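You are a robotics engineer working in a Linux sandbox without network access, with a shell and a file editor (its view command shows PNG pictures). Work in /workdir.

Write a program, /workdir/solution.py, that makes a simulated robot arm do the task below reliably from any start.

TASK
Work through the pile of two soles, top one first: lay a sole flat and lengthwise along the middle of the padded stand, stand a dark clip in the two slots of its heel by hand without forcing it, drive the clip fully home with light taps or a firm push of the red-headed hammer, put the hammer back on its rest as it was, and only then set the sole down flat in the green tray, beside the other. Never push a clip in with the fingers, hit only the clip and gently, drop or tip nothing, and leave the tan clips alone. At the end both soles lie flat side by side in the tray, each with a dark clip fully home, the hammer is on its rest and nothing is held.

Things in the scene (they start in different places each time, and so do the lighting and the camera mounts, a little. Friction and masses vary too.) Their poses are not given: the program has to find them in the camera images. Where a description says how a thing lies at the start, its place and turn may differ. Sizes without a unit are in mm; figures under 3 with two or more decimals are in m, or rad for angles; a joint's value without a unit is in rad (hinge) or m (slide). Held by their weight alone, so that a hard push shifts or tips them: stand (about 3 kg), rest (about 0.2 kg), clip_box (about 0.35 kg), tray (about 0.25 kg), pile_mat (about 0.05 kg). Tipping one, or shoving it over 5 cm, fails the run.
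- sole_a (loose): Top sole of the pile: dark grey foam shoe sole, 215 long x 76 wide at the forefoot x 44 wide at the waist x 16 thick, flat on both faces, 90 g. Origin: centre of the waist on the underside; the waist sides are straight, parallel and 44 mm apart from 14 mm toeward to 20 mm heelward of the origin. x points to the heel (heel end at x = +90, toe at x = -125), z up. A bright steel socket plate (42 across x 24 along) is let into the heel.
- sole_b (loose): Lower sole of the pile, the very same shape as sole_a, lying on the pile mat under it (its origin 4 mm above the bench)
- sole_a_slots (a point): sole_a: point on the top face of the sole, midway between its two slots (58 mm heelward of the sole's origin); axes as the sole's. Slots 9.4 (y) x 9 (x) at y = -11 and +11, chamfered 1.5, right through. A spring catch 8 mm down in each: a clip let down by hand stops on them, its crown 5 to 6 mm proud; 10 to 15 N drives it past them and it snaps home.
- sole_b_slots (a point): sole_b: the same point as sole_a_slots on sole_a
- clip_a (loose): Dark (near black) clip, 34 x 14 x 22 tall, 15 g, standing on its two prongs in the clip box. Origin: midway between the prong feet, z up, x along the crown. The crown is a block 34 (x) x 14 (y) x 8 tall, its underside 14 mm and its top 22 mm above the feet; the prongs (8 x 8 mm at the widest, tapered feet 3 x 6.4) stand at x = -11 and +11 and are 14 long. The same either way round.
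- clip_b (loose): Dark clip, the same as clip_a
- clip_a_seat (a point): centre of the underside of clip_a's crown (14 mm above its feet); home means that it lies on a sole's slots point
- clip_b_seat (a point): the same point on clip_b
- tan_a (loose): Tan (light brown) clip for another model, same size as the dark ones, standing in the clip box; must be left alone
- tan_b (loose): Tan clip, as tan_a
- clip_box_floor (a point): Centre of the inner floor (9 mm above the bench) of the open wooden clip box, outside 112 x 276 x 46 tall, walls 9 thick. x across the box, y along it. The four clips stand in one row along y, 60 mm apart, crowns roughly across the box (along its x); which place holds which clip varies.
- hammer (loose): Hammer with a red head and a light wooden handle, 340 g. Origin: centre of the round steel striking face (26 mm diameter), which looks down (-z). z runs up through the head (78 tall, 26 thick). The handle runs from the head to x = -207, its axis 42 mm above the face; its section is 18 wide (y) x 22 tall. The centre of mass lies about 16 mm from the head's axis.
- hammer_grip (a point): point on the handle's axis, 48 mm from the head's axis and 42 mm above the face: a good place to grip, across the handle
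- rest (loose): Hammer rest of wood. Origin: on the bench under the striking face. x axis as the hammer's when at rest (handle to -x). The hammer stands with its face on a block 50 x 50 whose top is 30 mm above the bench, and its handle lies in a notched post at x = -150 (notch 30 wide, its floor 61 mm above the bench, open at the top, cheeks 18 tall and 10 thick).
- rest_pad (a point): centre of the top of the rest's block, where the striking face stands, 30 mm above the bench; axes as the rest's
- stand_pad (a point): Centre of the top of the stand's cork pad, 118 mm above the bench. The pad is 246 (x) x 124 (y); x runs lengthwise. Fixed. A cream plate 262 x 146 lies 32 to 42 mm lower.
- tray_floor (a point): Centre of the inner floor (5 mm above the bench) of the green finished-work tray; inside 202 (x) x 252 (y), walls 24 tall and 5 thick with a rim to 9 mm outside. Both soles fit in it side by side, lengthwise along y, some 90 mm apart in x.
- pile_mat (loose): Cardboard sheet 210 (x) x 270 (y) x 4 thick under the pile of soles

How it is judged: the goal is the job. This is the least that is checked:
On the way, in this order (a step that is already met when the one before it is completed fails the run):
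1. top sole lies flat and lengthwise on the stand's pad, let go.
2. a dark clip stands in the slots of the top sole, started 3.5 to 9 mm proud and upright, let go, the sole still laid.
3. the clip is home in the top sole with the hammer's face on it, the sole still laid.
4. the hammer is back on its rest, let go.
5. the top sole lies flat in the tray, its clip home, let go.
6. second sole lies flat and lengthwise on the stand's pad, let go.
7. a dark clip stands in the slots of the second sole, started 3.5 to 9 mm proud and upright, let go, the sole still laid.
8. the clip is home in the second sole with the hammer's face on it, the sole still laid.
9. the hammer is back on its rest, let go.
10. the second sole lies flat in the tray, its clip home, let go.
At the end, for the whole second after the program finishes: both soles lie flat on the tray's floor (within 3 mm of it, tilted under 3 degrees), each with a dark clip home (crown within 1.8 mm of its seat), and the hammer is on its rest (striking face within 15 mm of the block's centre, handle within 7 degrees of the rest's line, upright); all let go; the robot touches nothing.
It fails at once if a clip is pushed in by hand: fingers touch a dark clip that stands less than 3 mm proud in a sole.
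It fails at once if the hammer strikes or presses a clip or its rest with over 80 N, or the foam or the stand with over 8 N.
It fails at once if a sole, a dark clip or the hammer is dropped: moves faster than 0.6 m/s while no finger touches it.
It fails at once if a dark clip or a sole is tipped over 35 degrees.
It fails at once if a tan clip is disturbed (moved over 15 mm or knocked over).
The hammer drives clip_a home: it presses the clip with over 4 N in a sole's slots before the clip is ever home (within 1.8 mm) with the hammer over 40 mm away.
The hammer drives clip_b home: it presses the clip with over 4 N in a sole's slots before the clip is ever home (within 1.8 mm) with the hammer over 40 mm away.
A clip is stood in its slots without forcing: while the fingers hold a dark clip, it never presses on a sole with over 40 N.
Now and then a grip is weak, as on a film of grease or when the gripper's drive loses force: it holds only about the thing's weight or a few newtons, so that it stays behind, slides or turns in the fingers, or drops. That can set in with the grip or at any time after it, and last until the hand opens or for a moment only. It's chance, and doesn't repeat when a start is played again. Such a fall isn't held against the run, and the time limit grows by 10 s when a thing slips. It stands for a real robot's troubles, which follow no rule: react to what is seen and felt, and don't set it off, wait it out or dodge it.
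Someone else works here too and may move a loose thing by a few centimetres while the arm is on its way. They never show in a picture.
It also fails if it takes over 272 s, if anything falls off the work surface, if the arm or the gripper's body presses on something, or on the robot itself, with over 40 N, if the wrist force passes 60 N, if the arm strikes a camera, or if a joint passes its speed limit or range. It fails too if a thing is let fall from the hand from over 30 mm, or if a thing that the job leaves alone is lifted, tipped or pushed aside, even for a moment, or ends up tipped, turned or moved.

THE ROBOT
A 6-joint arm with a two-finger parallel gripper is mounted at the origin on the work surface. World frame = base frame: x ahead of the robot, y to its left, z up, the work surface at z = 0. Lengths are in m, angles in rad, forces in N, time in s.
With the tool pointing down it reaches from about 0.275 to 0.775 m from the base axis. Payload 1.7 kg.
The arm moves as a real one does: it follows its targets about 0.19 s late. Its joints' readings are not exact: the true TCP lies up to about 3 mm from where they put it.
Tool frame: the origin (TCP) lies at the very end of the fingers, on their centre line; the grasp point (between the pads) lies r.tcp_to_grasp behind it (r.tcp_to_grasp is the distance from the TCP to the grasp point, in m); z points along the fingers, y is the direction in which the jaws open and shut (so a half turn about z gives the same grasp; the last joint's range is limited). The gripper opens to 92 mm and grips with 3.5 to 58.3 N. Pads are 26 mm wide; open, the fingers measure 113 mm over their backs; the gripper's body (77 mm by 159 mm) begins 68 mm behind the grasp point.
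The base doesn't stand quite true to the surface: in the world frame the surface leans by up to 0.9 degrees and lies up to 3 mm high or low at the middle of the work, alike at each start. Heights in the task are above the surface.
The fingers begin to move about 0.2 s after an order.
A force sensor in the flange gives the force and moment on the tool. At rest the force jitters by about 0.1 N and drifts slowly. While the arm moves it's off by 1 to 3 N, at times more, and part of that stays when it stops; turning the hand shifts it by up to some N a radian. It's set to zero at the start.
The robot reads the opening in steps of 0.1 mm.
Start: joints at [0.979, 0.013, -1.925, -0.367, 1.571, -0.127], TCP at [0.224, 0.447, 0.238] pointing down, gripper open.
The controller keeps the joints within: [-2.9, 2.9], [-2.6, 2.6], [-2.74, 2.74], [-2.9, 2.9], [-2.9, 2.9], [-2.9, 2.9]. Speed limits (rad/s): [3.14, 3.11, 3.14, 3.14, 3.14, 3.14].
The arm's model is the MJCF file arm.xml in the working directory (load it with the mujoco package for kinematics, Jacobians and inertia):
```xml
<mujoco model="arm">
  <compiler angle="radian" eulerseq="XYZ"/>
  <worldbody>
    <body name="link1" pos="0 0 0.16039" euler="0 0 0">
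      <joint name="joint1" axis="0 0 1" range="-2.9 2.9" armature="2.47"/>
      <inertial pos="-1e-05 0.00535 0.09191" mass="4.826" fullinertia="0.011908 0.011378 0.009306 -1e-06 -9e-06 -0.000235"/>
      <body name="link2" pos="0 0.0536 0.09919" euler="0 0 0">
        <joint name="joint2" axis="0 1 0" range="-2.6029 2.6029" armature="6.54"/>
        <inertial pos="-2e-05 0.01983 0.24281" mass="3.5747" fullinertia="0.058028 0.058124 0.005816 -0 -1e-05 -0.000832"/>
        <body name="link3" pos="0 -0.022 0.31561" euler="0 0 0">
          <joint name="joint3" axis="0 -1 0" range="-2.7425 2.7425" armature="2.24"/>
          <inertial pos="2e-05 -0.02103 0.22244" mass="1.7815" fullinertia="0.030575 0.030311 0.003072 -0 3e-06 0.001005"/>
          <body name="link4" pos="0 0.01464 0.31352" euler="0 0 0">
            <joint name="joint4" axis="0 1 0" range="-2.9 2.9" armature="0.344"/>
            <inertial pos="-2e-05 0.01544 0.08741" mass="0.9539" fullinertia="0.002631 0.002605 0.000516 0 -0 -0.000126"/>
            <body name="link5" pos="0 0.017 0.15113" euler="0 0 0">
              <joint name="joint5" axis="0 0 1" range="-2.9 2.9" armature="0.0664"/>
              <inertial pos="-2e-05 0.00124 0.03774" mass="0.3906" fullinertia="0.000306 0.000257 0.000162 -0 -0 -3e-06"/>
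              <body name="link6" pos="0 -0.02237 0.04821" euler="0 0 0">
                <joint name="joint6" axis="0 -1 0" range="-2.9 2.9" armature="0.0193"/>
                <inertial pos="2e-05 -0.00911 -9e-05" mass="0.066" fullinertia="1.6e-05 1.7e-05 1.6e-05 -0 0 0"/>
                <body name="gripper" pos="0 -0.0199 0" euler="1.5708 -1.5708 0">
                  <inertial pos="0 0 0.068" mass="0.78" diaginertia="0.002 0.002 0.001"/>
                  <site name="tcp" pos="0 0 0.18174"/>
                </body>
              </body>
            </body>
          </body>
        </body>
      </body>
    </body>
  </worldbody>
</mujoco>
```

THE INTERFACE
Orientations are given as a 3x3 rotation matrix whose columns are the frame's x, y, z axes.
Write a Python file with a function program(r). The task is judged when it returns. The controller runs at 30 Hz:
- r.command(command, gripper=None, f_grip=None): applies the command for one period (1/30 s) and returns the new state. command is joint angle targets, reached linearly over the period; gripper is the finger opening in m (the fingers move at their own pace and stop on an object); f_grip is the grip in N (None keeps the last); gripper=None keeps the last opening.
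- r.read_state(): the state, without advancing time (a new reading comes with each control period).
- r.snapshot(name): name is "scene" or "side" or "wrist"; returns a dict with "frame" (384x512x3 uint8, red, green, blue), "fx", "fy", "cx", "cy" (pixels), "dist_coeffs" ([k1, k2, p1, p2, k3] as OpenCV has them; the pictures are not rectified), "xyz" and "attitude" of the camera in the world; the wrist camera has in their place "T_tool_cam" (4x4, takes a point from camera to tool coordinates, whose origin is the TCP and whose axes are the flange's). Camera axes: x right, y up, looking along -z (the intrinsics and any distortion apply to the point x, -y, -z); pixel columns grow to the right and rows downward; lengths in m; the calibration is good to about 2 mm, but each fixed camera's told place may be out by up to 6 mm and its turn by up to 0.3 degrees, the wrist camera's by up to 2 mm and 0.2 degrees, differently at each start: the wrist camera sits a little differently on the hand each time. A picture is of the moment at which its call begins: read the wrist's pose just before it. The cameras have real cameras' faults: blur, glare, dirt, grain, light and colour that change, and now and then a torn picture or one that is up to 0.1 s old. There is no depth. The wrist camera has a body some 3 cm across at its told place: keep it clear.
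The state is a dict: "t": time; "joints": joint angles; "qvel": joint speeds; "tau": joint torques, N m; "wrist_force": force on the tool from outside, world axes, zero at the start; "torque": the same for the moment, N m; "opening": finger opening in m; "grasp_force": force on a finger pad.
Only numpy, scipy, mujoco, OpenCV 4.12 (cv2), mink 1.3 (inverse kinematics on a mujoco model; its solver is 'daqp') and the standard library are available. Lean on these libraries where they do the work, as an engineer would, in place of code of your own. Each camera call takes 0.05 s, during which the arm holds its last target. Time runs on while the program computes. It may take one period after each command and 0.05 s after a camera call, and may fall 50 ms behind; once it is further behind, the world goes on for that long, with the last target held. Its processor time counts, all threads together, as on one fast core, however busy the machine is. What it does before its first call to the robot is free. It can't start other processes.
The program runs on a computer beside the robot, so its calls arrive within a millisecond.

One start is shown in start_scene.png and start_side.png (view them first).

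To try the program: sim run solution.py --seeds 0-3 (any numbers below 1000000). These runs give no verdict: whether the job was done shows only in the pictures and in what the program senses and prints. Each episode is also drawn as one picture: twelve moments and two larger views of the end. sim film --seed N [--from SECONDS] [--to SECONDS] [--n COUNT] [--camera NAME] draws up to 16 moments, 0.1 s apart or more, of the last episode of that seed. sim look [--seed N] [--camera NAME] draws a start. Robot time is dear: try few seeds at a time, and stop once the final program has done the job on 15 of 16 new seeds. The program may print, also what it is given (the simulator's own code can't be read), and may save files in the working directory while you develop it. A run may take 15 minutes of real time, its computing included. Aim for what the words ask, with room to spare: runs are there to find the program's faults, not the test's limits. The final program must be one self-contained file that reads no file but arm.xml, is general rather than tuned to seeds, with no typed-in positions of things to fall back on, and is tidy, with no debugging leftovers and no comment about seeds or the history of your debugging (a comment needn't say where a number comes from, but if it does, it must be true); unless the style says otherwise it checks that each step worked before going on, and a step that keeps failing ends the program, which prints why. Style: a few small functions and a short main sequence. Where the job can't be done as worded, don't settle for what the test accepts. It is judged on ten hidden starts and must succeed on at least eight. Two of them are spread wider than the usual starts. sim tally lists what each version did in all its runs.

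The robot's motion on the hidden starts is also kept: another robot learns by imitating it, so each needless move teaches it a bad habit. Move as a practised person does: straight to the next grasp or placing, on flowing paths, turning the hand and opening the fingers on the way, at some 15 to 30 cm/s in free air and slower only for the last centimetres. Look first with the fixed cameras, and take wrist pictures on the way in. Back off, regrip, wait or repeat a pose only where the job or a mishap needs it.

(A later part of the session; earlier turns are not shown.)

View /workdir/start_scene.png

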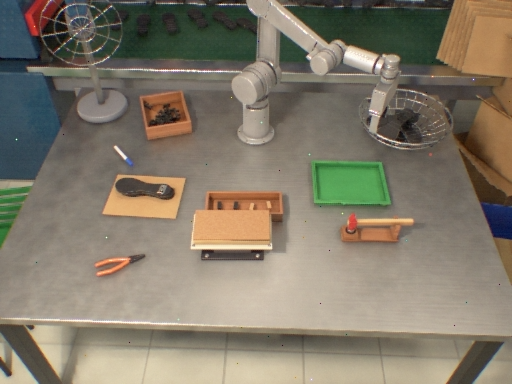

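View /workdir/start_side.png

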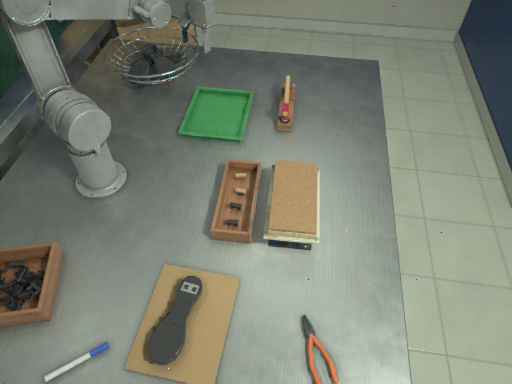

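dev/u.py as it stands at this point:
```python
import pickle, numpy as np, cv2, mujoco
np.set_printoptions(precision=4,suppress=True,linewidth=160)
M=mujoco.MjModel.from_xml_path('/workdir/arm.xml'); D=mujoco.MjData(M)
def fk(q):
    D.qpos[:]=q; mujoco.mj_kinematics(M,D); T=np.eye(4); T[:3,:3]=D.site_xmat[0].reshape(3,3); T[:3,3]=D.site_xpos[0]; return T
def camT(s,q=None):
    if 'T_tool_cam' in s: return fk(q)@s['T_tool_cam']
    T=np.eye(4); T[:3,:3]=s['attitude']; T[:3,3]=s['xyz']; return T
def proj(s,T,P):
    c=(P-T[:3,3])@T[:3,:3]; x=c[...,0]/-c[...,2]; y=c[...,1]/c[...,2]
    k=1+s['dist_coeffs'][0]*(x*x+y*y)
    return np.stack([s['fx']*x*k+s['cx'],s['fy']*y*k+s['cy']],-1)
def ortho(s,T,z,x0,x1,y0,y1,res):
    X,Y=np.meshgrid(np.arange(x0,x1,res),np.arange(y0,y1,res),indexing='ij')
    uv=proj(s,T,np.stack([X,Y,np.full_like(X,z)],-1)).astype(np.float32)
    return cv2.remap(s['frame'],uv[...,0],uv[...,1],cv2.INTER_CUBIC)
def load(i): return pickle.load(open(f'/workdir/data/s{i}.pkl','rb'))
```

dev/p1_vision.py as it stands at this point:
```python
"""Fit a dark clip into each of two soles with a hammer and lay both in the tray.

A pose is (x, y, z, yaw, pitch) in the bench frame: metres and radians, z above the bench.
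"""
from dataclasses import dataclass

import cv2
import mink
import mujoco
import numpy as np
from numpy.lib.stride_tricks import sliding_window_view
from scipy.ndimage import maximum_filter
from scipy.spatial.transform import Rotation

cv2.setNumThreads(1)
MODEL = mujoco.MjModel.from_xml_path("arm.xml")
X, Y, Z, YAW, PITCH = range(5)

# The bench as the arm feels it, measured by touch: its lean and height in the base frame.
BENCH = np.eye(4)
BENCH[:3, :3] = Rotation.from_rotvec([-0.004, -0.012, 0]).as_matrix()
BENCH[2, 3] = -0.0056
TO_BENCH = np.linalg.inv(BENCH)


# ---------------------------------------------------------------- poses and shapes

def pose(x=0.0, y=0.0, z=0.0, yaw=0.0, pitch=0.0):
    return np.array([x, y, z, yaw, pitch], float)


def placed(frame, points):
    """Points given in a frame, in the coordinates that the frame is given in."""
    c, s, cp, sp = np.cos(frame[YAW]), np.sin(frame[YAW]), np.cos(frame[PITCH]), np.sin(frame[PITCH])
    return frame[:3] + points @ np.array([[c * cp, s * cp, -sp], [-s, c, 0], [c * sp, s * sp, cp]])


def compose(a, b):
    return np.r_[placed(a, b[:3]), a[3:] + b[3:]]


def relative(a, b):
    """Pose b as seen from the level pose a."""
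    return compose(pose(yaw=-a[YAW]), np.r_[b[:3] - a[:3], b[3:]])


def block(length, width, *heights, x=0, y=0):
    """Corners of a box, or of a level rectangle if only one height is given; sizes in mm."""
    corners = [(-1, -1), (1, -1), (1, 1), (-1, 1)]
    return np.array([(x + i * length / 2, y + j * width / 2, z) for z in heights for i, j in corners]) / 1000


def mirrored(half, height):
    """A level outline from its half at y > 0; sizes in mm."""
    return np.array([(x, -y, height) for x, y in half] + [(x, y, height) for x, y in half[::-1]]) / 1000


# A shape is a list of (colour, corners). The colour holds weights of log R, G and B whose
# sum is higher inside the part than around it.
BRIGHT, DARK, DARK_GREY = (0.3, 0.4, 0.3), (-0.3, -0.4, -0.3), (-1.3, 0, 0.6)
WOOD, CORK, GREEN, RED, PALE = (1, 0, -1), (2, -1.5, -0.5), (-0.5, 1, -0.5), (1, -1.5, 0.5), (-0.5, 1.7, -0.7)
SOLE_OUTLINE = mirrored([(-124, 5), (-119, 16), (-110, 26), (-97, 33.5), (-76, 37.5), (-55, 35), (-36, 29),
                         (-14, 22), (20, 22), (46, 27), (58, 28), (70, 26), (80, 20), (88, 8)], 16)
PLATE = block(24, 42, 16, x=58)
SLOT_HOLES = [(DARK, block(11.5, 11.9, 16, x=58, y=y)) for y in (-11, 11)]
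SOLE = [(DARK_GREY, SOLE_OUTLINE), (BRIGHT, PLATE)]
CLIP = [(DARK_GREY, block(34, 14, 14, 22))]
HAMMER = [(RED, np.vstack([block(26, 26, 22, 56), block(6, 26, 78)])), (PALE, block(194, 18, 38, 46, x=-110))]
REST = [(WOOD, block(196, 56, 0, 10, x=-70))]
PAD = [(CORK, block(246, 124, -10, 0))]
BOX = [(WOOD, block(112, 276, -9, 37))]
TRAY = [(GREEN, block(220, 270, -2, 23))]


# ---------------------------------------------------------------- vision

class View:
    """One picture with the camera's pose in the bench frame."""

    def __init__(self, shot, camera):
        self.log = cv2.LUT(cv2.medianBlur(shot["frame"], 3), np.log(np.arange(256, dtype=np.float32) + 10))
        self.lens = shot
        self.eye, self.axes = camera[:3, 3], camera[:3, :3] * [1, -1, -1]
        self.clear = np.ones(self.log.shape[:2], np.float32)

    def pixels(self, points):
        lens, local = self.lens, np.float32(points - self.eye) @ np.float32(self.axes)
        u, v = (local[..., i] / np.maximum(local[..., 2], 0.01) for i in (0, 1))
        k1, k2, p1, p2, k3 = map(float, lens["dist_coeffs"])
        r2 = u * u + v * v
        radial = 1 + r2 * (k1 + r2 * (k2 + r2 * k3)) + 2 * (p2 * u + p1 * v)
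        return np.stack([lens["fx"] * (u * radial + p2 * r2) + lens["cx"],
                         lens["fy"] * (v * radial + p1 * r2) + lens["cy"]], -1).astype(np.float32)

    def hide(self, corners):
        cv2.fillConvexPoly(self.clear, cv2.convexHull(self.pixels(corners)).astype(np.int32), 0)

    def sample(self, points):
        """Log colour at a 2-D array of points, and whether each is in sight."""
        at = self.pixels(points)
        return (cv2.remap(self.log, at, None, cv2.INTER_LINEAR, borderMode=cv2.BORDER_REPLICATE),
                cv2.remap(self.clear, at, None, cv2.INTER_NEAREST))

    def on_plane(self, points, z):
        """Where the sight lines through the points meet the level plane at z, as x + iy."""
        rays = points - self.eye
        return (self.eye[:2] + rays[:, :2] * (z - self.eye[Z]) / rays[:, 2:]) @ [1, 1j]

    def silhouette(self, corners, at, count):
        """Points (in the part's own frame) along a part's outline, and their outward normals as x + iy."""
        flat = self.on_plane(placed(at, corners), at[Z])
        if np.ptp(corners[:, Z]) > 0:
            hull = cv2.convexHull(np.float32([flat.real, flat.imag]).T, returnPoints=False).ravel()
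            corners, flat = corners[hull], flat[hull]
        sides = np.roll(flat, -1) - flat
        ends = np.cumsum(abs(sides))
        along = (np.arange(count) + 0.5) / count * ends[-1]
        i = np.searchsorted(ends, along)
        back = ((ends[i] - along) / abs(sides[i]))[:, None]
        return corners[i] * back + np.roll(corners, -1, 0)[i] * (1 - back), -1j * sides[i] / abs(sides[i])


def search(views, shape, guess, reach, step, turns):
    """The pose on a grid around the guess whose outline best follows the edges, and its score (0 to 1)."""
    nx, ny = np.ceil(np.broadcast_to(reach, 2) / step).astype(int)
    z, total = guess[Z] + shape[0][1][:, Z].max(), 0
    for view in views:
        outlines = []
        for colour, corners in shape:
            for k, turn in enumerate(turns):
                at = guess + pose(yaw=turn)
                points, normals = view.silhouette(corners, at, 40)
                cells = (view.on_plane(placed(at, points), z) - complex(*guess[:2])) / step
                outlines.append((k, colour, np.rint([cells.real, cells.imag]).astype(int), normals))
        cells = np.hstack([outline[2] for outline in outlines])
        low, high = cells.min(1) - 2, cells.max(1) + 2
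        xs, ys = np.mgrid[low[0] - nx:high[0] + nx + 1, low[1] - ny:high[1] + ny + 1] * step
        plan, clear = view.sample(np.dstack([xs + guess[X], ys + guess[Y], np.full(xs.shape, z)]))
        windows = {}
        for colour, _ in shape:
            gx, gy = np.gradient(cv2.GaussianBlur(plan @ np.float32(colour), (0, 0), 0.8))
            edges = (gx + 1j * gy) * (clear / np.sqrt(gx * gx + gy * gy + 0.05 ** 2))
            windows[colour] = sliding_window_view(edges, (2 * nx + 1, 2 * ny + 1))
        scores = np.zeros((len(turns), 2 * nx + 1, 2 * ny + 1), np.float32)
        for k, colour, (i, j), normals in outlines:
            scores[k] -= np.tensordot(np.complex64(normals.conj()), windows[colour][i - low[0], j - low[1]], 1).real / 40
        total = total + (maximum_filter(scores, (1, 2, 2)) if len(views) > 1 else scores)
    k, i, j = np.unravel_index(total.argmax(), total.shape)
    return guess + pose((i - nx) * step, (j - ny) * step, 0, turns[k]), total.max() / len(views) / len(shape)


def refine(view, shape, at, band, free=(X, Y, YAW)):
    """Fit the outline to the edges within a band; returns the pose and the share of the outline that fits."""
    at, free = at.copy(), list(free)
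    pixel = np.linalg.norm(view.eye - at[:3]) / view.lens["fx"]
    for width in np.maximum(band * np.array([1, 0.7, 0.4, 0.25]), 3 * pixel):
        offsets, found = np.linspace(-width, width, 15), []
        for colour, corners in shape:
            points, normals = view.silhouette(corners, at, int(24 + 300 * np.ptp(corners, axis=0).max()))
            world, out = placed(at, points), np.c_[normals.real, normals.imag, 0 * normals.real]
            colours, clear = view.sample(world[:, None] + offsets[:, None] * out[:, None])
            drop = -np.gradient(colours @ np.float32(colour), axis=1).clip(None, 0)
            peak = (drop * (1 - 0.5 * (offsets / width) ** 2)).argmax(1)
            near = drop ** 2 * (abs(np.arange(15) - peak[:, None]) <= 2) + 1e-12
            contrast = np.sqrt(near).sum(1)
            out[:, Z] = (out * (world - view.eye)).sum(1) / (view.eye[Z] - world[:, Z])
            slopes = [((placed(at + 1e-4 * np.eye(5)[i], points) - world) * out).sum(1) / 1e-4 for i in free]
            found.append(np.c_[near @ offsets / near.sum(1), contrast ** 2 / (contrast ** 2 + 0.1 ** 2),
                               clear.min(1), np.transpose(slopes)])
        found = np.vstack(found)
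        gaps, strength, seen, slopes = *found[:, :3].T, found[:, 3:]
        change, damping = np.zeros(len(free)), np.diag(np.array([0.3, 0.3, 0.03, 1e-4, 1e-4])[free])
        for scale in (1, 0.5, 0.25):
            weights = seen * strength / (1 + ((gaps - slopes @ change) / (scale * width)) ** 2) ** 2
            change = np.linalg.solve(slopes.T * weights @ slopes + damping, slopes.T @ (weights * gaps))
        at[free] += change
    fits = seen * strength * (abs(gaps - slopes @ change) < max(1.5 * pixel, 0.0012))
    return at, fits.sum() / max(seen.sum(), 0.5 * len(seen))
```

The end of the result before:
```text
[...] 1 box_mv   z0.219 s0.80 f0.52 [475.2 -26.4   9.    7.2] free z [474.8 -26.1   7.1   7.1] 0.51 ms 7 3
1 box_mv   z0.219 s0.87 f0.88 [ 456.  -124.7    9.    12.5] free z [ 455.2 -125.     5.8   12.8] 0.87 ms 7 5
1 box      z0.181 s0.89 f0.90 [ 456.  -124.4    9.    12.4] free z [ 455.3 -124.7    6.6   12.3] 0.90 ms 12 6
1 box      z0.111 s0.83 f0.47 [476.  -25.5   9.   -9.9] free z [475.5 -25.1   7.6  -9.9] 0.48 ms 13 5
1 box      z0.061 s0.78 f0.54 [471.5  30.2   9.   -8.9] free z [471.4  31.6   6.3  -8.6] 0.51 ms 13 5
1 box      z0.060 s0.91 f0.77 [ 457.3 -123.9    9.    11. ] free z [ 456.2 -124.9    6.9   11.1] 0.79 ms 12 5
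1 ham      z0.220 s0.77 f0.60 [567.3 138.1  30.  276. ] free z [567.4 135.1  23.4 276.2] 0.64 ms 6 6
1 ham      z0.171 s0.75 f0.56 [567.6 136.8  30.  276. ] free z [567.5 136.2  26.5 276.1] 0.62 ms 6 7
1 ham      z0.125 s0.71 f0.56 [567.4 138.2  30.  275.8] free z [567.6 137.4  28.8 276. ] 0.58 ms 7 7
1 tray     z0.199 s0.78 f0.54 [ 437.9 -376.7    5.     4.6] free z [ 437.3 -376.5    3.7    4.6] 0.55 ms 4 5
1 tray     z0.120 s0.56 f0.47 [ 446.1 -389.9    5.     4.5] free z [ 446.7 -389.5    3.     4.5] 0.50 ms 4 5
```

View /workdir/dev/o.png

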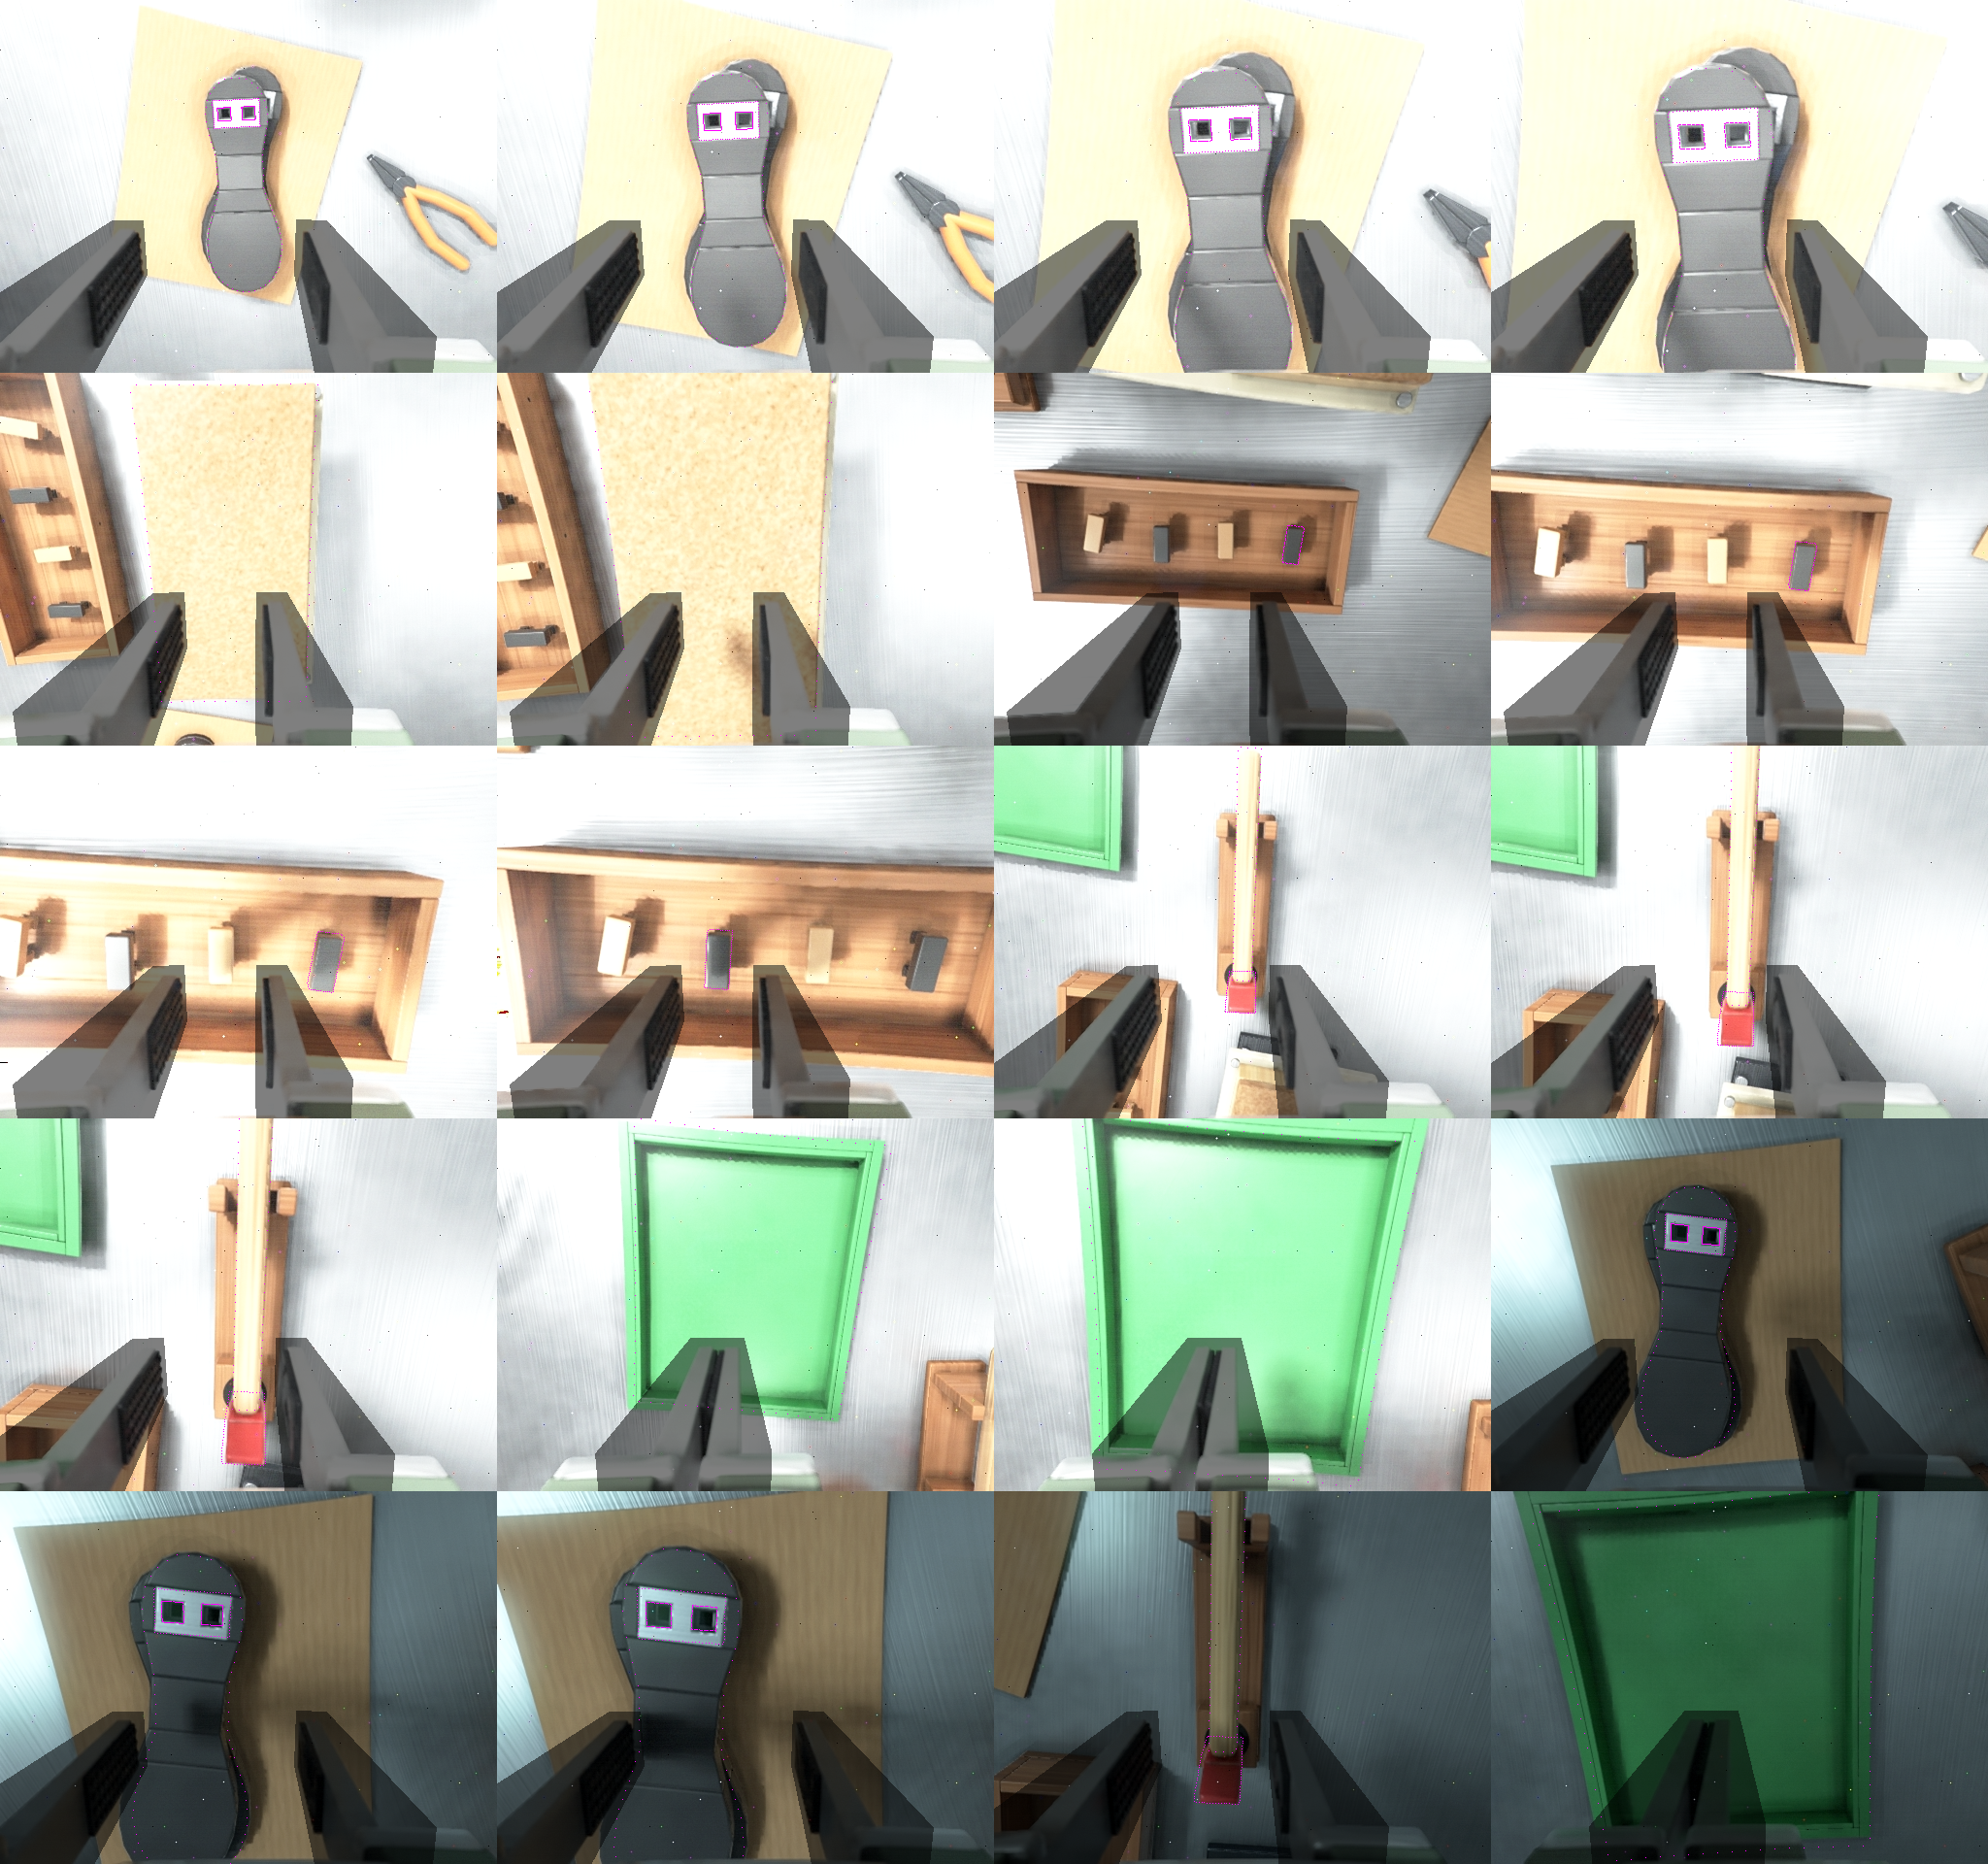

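```bash
cd /workdir/dev && python3 - <<'E'
s=open('p1_vision.py').read()
s=s.replace('''BRIGHT, DARK, DARK_GREY = (0.3, 0.4, 0.3), (-0.3, -0.4, -0.3), (-1.3, 0, 0.6)''','''BRIGHT, DARK, GREY, DARK_GREY = (0.3, 0.4, 0.3), (-0.3, -0.4, -0.3), (-1, 0, 1), (-1.3, 0, 0.4)''')
s=s.replace('''PLATE = block(24, 42, 16, x=58)
SLOT_HOLES = [(DARK, block(11.5, 11.9, 16, x=58, y=y)) for y in (-11, 11)]
SOLE = [(DARK_GREY, SOLE_OUTLINE), (BRIGHT, PLATE)]
CLIP = [(DARK_GREY, block(34, 14, 14, 22))]
''','''SOCKET = [(BRIGHT, block(24, 42, 16, x=58))] + [(DARK, block(11.5, 11.9, 16, x=58, y=y)) for y in (-11, 11)]
SOLE = [(DARK_GREY, SOLE_OUTLINE)] + SOCKET
CLIPPED_SOLE = SOLE[:2]
CLIP = [(colour, block(34, 14, 14, 22)) for colour in (GREY, DARK_GREY)]
FITTED_CLIP = [(DARK, block(34, 14, 14, 22))]
''')
s=s.replace('block(220, 270, -2, 23)','block(220, 270, -2, 20)')
s=s.replace('''    k, i, j = np.unravel_index(total.argmax(), total.shape)
    return guess + pose((i - nx) * step, (j - ny) * step, 0, turns[k]), total.max() / len(views) / len(shape)
''','''    total /= len(views) * len(shape)
    remoteness = np.hypot(*np.mgrid[-nx:nx + 1, -ny:ny + 1]) / max(nx, ny)
    k, i, j = np.unravel_index((total - 0.05 * remoteness).argmax(), total.shape)
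    return guess + pose((i - nx) * step, (j - ny) * step, 0, turns[k]), total[k, i, j]
''')
s=s.replace("max(1.5 * pixel, 0.0012)","max(2 * pixel, 0.0012)")
open('p1_vision.py','w').write(s)
E
cat > p2_motion.py <<'E'

# ---------------------------------------------------------------- motion

TICK, LAG, RAMP = 1 / 30, 0.2, 0.4
FAST, NEAR, SLOW, CREEP = 0.27, 0.16, 0.035, 0.006
TURN_RATE = 1.5
CLEAR_HEIGHT = 0.172  # loads travel above the stand with a sole and a clip on it


class Mishap(Exception):
    """A step did not work."""


def progress(t, cruise):
    """Share of a stroke done at time t; its speed ramps up smoothly, holds and ramps down."""
    t = np.array([t, t - cruise])
    u = np.clip(t / RAMP, 0, 1)
    run = RAMP * (u ** 3 - u ** 4 / 2) + np.maximum(t - RAMP, 0)
    return (run[0] - run[1]) / cruise


class Arm:
    """Moves the downward-pointing hand along a sum of overlapping strokes."""

    def __init__(self, robot):
        self.robot, self.state = robot, robot.read_state()
        self.ik, self.fk = (mink.Configuration(MODEL, self.state["joints"]) for _ in range(2))
        self.task = mink.FrameTask("tcp", "site", position_cost=1.0, orientation_cost=1.0)
        self.goal, self.strokes, self.free_at = self.hand(), [], 0.0
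        self.opening = self.force = self.load = None
        self.lifts = deque([0.0], maxlen=9)
        self.camera_shift = np.eye(4)

    @property
    def now(self):
        return self.state["t"]

    def tool(self):
        self.fk.update(self.state["joints"])
        return TO_BENCH @ self.fk.get_transform_frame_to_world("tcp", "site").as_matrix()

    def hand(self):
        tool = self.tool()
        return unwound(pose(*tool[:3, 3], np.arctan2(tool[1, 0], tool[0, 0])))

    def tick(self):
        t = self.robot.read_state()["t"] + TICK
        self.strokes = [s for s in self.strokes if t < s[0] + s[1] + RAMP]
        hand = self.goal - sum(shift * (1 - progress(t - start, cruise)) for start, cruise, shift in self.strokes)
        tool = np.eye(4)
        tool[:3, :3], tool[:3, 3] = Rotation.from_euler("xz", [np.pi, hand[YAW]]).as_matrix(), hand[:3]
        self.task.set_target(mink.SE3.from_matrix(BENCH @ tool))
        for _ in range(2):
            self.ik.integrate_inplace(mink.solve_ik(self.ik, [self.task], 1.0, "daqp", 1e-6), 1.0)
        self.state = self.robot.command(self.ik.q, self.opening, self.force)
        self.lifts.append(self.state["wrist_force"][Z])
        if self.load and self.state["opening"] < self.load.grip.width - 0.005:
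            lost, self.load = self.load, None
            raise Mishap(f"the {lost.name} slipped out of the fingers")

    def run_until(self, t):
        while self.now < t:
            self.tick()

    def go(self, target, speed, start=None):
        """Add a stroke; unless told when, it starts as the one before begins to slow."""
        shift, start = target - self.goal, start or max(self.now, self.free_at)
        cruise = max(np.linalg.norm(shift[:3]) / speed, abs(shift[YAW]) / TURN_RATE, 0.1)
        self.strokes.append((start, cruise, shift))
        self.goal, self.free_at = target.copy(), max(self.free_at, start + cruise)

    def brake(self):
        """Cut all strokes short and come smoothly to rest."""
        shares = [np.clip((self.now - start) / cruise, 0, 1) for start, cruise, _ in self.strokes]
        self.goal = self.goal - sum(s[2] * (1 - share) for s, share in zip(self.strokes, shares))
        self.strokes = [(s[0], s[1] * share, s[2] * share) for s, share in zip(self.strokes, shares) if share > 0]
        self.free_at = self.now

    def lower(self, z, speed, force):
        """Go down to z, but stop if the hand meets that force; returns whether it did."""
        self.go(np.r_[self.goal[:2], z, self.goal[3:]], speed)
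        unloaded = np.median(self.lifts)
        while self.now < self.free_at + RAMP + LAG / 2:
            self.tick()
            if self.lifts[-1] - unloaded > force:
                self.goal[Z], self.strokes, self.free_at = self.hand()[Z], [], self.now
                return True
        return False

    def look(self, camera="wrist"):
        self.state = self.robot.read_state()
        tool, shot = self.tool(), self.robot.snapshot(camera)
        if camera != "wrist":
            return View(shot, TO_BENCH @ np.block([[shot["attitude"], np.c_[shot["xyz"]]], [0, 0, 0, 1]]))
        view = View(shot, tool @ self.camera_shift @ shot["T_tool_cam"])
        for side in (-1, 1):
            y = side * (self.state["opening"] * 500 + 5)
            finger = np.vstack([block(25, 13, 0, y=y), block(34, 22, -85, y=y + 4 * side)])
            view.hide(finger @ tool[:3, :3].T + tool[:3, 3])
        view.hide(block(84, 170, -76, -90) @ tool[:3, :3].T + tool[:3, 3])
        return view


def wrist_turn(hand):
    """The last joint's angle for a hand pose; the tool stands 63 mm to the side of the arm's plane."""
    bearing = np.arctan2(hand[Y], hand[X]) - np.arcsin(0.063 / np.hypot(hand[X], hand[Y]))
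    return bearing - hand[YAW]


def unwound(hand):
    """The same hand pose, with the yaw that leaves the last joint within half a turn of zero."""
    return hand + pose(yaw=2 * np.pi * np.round(wrist_turn(hand) / (2 * np.pi)))

E
cat > p3_task.py <<'E'

# ---------------------------------------------------------------- things

@dataclass
class Grip:
    tcp: np.ndarray     # where the fingertips go, in the thing's frame
    width: float
    opening: float
    force: float
    hover: float        # height above that at which the fingers are still clear


@dataclass
class Thing:
    name: str
    shape: list
    pose: np.ndarray
    step: float         # grid step of the wrist camera's search
    swing: float        # how far its turn may be off, in degrees
    score: float        # least score of a true sighting
    grip: Grip = None
    detail: list = None  # the part of the shape to use for the exact fit, if not all of it
    held: np.ndarray = None  # its pose in the hand


SOLE_GRIP = Grip(pose(0.002, 0, 0.0045), 0.044, 0.066, 30, 0.026)
CLIP_GRIP = Grip(pose(0, 0, 0.0105), 0.014, 0.032, 20, 0.032)
HAMMER_GRIP = Grip(pose(-0.042, 0, 0.0305), 0.018, 0.050, 58, 0.034)
SOLE_MIDDLE = pose(-0.0175)
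CLIP_HOME = pose(0.058, 0, 0.002, np.pi / 2)  # a clip's feet in its sole's frame
PROUD, CLIP_HEIGHT = 0.0055, 0.022
HALF_TURN = pose(yaw=np.pi)


def find(views, shape, guess, reach, step, half_turns):
    """Locate a shape in the fixed cameras' pictures; the nearer camera counts for more."""
    rough, score = search(views, shape, guess, reach, step, np.radians(np.arange(0, 180 * half_turns, 10)))
    fits = [refine(view, shape, rough, 1.5 * step) for view in views]
    weights = [(share + 0.01) / np.linalg.norm(view.eye - rough[:3]) ** 2 for view, (_, share) in zip(views, fits)]
    return np.average([at for at, _ in fits], 0, weights), score


def survey(arm):
    """Find everything with the fixed cameras."""
    views = [arm.look("scene"), arm.look("side")]

    def on_bench(name, shape, z, half_turns):
        at, score = find(views, shape, pose(0.5, 0, z), (0.3, 0.6), 0.009, half_turns)
        if score < 0.35:
            raise Mishap(f"the {name} is nowhere to be seen")
        return at

    pad = Thing("pad", PAD, on_bench("pad", PAD, 0.118, 1), 0.004, 6, 0.45)
    tray = Thing("tray", TRAY, on_bench("tray", TRAY, 0.005, 1), 0.004, 9, 0.5)
    pile = on_bench("pile", CLIPPED_SOLE, 0.020, 2)
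    soles = [Thing("top sole", SOLE, pile, 0.003, 20, 0.45, SOLE_GRIP, SOCKET),
             Thing("second sole", SOLE, pile - pose(z=0.016), 0.003, 25, 0.45, SOLE_GRIP)]
    hammer = Thing("hammer", HAMMER, on_bench("hammer", HAMMER + REST, 0.030, 2), 0.003, 12, 0.45, HAMMER_GRIP)
    rest = Thing("rest", REST, hammer.pose, 0.003, 6, 0.5)
    box = on_bench("clip box", BOX, 0.009, 1)
    row = [find(views[1:], CLIP, compose(box, pose(y=y)), 0.024, 0.003, 1) for y in (-0.09, -0.03, 0.03, 0.09)]
    row.sort(key=lambda place: -place[1])
    clips = [Thing("clip", CLIP, at, 0.0025, 90, 0.6, CLIP_GRIP) for at, _ in row[:2]]
    return pad, tray, rest, hammer, soles, clips


def sight(view, thing, reach=0.05):
    """The thing's pose in a wrist picture, or None if it isn't clearly there."""
    turns = np.radians(np.linspace(-thing.swing, thing.swing, 2 * round(thing.swing ** 0.5) + 1))
    rough, score = search([view], thing.shape, thing.pose, reach, thing.step, turns)
    at, share = refine(view, thing.detail or thing.shape, rough, 1.7 * thing.step)
    return at if score > thing.score and share > 0.3 else None


def gap(a, b):
    """How far two poses differ, a turn counting by what it moves 5 cm away."""
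    return np.linalg.norm(a[:3] - b[:3]) + 0.05 * abs(np.sin(a[YAW] - b[YAW]))


def watch_load(arm, view):
    """Measure how the load lies in the fingers, and blank it out of the picture."""
    thing, hand = arm.load, arm.hand()
    at = compose(hand, thing.held)
    if thing.grip is not CLIP_GRIP:
        fit, share = refine(view, thing.detail or thing.shape, at, 0.005)
        if share > 0.3:
            thing.held = relative(hand, fit)
    for _, corners in thing.shape:
        view.hide(placed(at, corners * 1.05))


# ---------------------------------------------------------------- steps

def easiest(arm, options, hand_for, costs=(0, 0)):
    """The option whose hand pose the wrist reaches with the least turning."""
    hands = [unwound(hand_for(option)) for option in options]
    efforts = [abs(hand[YAW] - arm.goal[YAW]) + cost + 10 * (abs(wrist_turn(hand)) > 2.7)
               for hand, cost in zip(hands, costs)]
    return options[np.argmin(efforts)]


def approach(arm, thing, offset, hover, tolerance, opening=None, must_see=True):
    """Rise, cross and come down to hover over an offset from a thing, steering by the wrist camera."""
    def target():
        return unwound(compose(thing.pose, offset)) + pose(z=hover)

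    height = CLEAR_HEIGHT - (arm.load.held[Z] if arm.load else 0)
    if arm.goal[Z] < height:
        arm.go(np.r_[arm.goal[:2], height, arm.goal[3:]], FAST if height - arm.goal[Z] > 0.07 else NEAR)
    crossing = arm.free_at
    arm.go(np.r_[target()[:2], height, target()[3:]], FAST)
    arm.go(target(), NEAR)
    deadline, before, sure = arm.free_at + 3, None, not must_see
    while not (sure and arm.now > arm.free_at - 0.2):
        if arm.now > deadline:
            raise Mishap(f"the {thing.name} isn't where it was")
        arm.run_until(arm.now + 0.12)
        if opening and arm.now > crossing + RAMP:
            arm.opening = opening
        if np.linalg.norm((arm.hand() - arm.goal)[:2]) > 0.14:
            continue
        view = arm.look()
        if arm.load:
            watch_load(arm, view)
        seen = sight(view, thing)
        if seen is not None:
            sure = before is not None and gap(seen, before) < tolerance
            if sure:
                thing.pose = seen
                arm.go(target(), NEAR, start=arm.now)
            before = seen


def pick(arm, thing, bias=0.0):
    grip = thing.grip
    offset = easiest(arm, [grip.tcp, grip.tcp + HALF_TURN], lambda tcp: compose(thing.pose, tcp), (0, bias))
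    approach(arm, thing, offset, grip.hover, 0.002, grip.opening)
    if arm.lower(thing.pose[Z] + grip.tcp[Z], SLOW, 8):
        raise Mishap(f"a finger came down on something beside the {thing.name}")
    arm.opening, arm.force, deadline = 0.0, grip.force, arm.now + 1.2
    while arm.state["grasp_force"] < 0.6 * grip.force and arm.now < deadline:
        arm.tick()
    if abs(arm.state["opening"] - grip.width) > 0.004:
        raise Mishap(f"the fingers missed the {thing.name}")
    arm.load, thing.held = thing, relative(offset, pose())
    if grip is SOLE_GRIP:
        watch_load(arm, arm.look())
        arm.camera_shift[Y, 3] += thing.held[Y]
        thing.held[Y] = 0


def release(arm):
    thing, arm.load = arm.load, None
    thing.pose, arm.opening, deadline = compose(arm.hand(), thing.held), thing.grip.opening, arm.now + 1
    while arm.state["opening"] < thing.grip.width + 0.008 and arm.now < deadline:
        arm.tick()


def carry(arm, site, spots, hover, tolerance, must_see=True):
    """Bring the load over the easiest of some spots on a site; returns the hand's height with the load there."""
    grip = relative(arm.load.held, pose())
    spot = easiest(arm, spots, lambda spot: compose(compose(site.pose, spot), grip))
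    approach(arm, site, compose(spot, grip), hover, tolerance, must_see=must_see)
    return site.pose[Z] + spot[Z] + grip[Z]


def set_down(arm, z, force):
    arm.go(np.r_[arm.goal[:2], z + 0.006, arm.goal[3:]], SLOW)
    touched = arm.lower(z - 0.005, CREEP * 1.5, force)
    if not touched or arm.goal[Z] > z + 0.005:
        raise Mishap(f"the {arm.load.name} didn't come to rest at the right height")
    release(arm)


def move_sole(arm, sole, site, middle):
    pick(arm, sole, bias=4 if sole.detail else 0)
    spots = [compose(middle + turn, -SOLE_MIDDLE) for turn in (0, HALF_TURN)]
    set_down(arm, carry(arm, site, spots, 0.018, 0.004, must_see=False), 4)
    sole.detail = None


def stand_clip(arm, clip, sole):
    pick(arm, clip)
    z = carry(arm, sole, [CLIP_HOME + pose(z=PROUD) + turn for turn in (0, HALF_TURN)], 0.024, 0.001)
    arm.go(np.r_[arm.goal[:2], z + 0.010, arm.goal[3:]], SLOW)
    touched = arm.lower(z - 0.002, CREEP, 3)
    if arm.goal[Z] > z + 0.004:
        raise Mishap("the clip didn't enter the slots")
    release(arm)
    sole.shape = CLIPPED_SOLE


def drive_clip(arm, hammer, sole, rest):
    pick(arm, hammer, bias=4)
    rest.pose = hammer.pose.copy()
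    face = pose(*CLIP_HOME[:2], CLIP_HOME[Z] + CLIP_HEIGHT, hammer.pose[YAW] - sole.pose[YAW])
    z = carry(arm, sole, [face], 0.022, 0.003, must_see=False)
    arm.go(np.r_[arm.goal[:2], z + 0.011, arm.goal[3:]], SLOW)
    pressed = arm.lower(z - 0.009, CREEP * 1.5, 22)
    set_down(arm, carry(arm, rest, [pose()], 0.028, 0.003, must_see=False), 6)
    if not pressed:
        raise Mishap("the hammer didn't press the clip")


def program(r):
    arm = Arm(r)
    try:
        pad, tray, rest, hammer, soles, clips = survey(arm)
        for sole, clip, side in zip(soles, clips, (0.046, -0.046)):
            move_sole(arm, sole, pad, pose())
            stand_clip(arm, clip, sole)
            drive_clip(arm, hammer, sole, rest)
            move_sole(arm, sole, tray, pose(side, yaw=np.pi / 2))
        arm.go(arm.goal + pose(z=0.07), NEAR)
    except Mishap as mishap:
        print("Stopped:", mishap)
        arm.brake()
    arm.run_until(arm.free_at + RAMP + LAG)
E
sed -i 's/^from dataclasses import dataclass/from collections import deque\nfrom dataclasses import dataclass/; s/^REST = .*/REST = [(WOOD, block(196, 56, -30, -20, x=-70))]/' p1_vision.py
cat p1_vision.py p2_motion.py p3_task.py > ../solution.py
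cat > wrap_tail.py <<'E'

# ======================================================= development logging
import pickle as _pk, hashlib as _hl
_L = dict(ticks=[], shots=[], ev=[], fits=[])
_A = {}
def _f(p): return None if p is None else '(%.1f %.1f %.1f y%.1f p%.1f)' % (*(p[:3]*1e3), *np.degrees(p[3:5]))
def _ev(s): _L['ev'].append('%6.2f %s' % (_A['arm'].now if 'arm' in _A else 0, s))
class _R:
    def __init__(s, r): s.r = r; s.tcp_to_grasp = r.tcp_to_grasp
    def read_state(s): return s.r.read_state()
    def command(s, q, g=None, f=None):
        if 'fault' in globals(): g, f = fault(_A['arm'], g, f)
        st = s.r.command(q, g, f); _L['ticks'].append((st, np.array(q), g, f)); return st
    def snapshot(s, n):
        st = s.r.read_state(); sh = s.r.snapshot(n); _L['shots'].append((n, st, sh, _A['arm'].camera_shift.copy())); return sh
_init = Arm.__init__
def _i(self, r): _init(self, r); _A['arm'] = self
Arm.__init__ = _i
_search, _refine, _sight, _lower, _program = search, refine, sight, Arm.lower, program
def search(*a, **k):
    o = _search(*a, **k); _A['s'] = o[1]; return o
def refine(view, shape, *a, **k):
    o = _refine(view, shape, *a, **k); _A['f'] = o[1]; _A['p'] = o[0]; _L['fits'].append((len(_L['shots'])-1, shape, o[0].copy(), o[1])); return o
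def sight(view, thing, *a, **k):
    o = _sight(view, thing, *a, **k); h = _A['arm'].hand()
    _ev('   #%d sight %s %s s%.2f f%.2f %s  hand %s' % (len(_L['shots'])-1, thing.name, _f(_A['p']), _A['s'], _A['f'], 'ok' if o is not None else 'NO', _f(h))); return o
def _lo(self, z, *a, **k):
    u = np.median(self.lifts); o = _lower(self, z, *a, **k); _ev('lower to %.1f -> %s at %s F %.1f' % (z*1e3, o, _f(self.hand()), self.lifts[-1]-u)); return o
Arm.lower = _lo
_wl = watch_load
def watch_load(arm, *a, **k):
    try: return _wl(arm, *a, **k)
    finally:
        if arm.load and arm.load.name != 'clip': _ev('   #%d held %s f%.2f' % (len(_L['shots'])-1, _f(arm.load.held), _A['f']))
_mi = Mishap.__init__
def _m(self, *a): _mi(self, *a); _ev('MISHAP %s' % a)
Mishap.__init__ = _m
def _tr(n):
    fn = globals()[n]
    def w(*a, **k):
        _ev('> %s %s' % (n, ' '.join(x.name + _f(x.pose) for x in a if isinstance(x, Thing)))); return fn(*a, **k)
    globals()[n] = w
for _n in ('pick', 'carry', 'release', 'recover'):
    if _n in globals(): _tr(_n)
def program(r):
    try: _program(_R(r))
    finally:
        h = _hl.md5(np.array(_L['shots'][0][2]['xyz']).tobytes()).hexdigest()[:6]
        print('LOG', h); _pk.dump(_L, open('/workdir/data/run_%s.pkl' % h, 'wb'))
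E
cat > run.sh <<'E'
#!/bin/bash
# usage: run.sh SEEDS [extra.py]
cd /workdir; cat solution.py dev/wrap_tail.py $2 > dev/logged.py
sim run dev/logged.py --seeds $1 > /tmp/o.txt; cat /tmp/o.txt | grep -v LOG
python3 - <<'P'
import re,os,pickle
for blk in re.split(r'(?=^seed \d+:)',open('/tmp/o.txt').read(),flags=re.M):
    m=re.match(r'seed (\d+):',blk); h=re.search(r'LOG (\w{6})',blk)
    if m and h:
        os.rename(f'/workdir/data/run_{h[1]}.pkl',f'/workdir/data/r{m[1]}.pkl')
        open(f'/workdir/data/r{m[1]}.txt','w').write('\n'.join(pickle.load(open(f'/workdir/data/r{m[1]}.pkl','rb'))['ev'])+'\n')
P
E
chmod +x run.sh
cat > t3.py <<'E'
import os,time,pickle,sys; os.chdir('/workdir'); sys.path[:0]=['dev','.']
from u import load,camT; from solution import *; import solution as S
class A:
    def __init__(s,d): s.d=d
    def look(s,c): return View(s.d[c],TO_BENCH@camT(s.d[c]))
f=S.find; log=[]
def ff(v,sh,*a):
    o=f(v,sh,*a)
    if sh is CLIP: log.append(o)
    return o
S.find=ff; ims=[]
for i in range(14):
    d=load(i); log.clear(); t=time.process_time(); o=survey(A(d)); print(i,[round(float(x[1]),2) for x in log],[int(np.degrees(c.pose[3])) for c in o[-1]],'%.2f'%(time.process_time()-t))
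    v=A(d).look('side'); im=d['side']['frame']; c=v.pixels(np.mean([l[0][:3] for l in log],0)).astype(int); k=4
    im=cv2.resize(im,None,fx=k,fy=k,interpolation=cv2.INTER_CUBIC)
    for cl in o[-1]:
        for u in v.pixels(placed(cl.pose,v.silhouette(CLIP[0][1],cl.pose,20)[0])): cv2.circle(im,tuple(int(x) for x in (u+.5)*k),1,(0,255,255),-1)
    ims.append(im[c[1]*k-180:c[1]*k+150,c[0]*k-110:c[0]*k+110])
cv2.imwrite('dev/o.png',np.vstack([np.hstack(ims[:7]),np.hstack(ims[7:])])[...,::-1])
E
export OMP_NUM_THREADS=1 OPENBLAS_NUM_THREADS=1; python3 t3.py
```

View /workdir/dev/o.png

```text
0 [0.68, 0.47, 0.73, 0.41] [171, 173] 0.84
1 [0.81, 0.44, 0.36, 0.76] [15, 157] 0.89
2 [0.4, 0.83, 0.48, 0.53] [6, 179] 0.61
3 [0.44, 0.44, 0.82, 0.64] [171, 19] 0.54
4 [0.43, 0.47, 0.74, 0.81] [168, 18] 0.54
5 [0.47, 0.46, 0.64, 0.46] [82, 10] 0.59
6 [0.87, 0.31, 0.27, 0.78] [99, 10] 0.57
7 [0.31, 0.46, 0.78, 0.76] [1, 164] 0.63
8 [0.86, 0.85, 0.36, 0.24] [-4, 168] 0.59
9 [0.56, 0.66, 0.51, 0.55] [16, 4] 0.95
10 [0.6, 0.72, 0.76, 0.5] [169, 179] 0.72
11 [0.35, 0.87, 0.82, 0.27] [52, 8] 0.61
12 [0.81, 0.38, 0.87, 0.33] [115, 8] 0.63
13 [0.59, 0.47, 0.6, 0.45] [172, -10] 0.55
```

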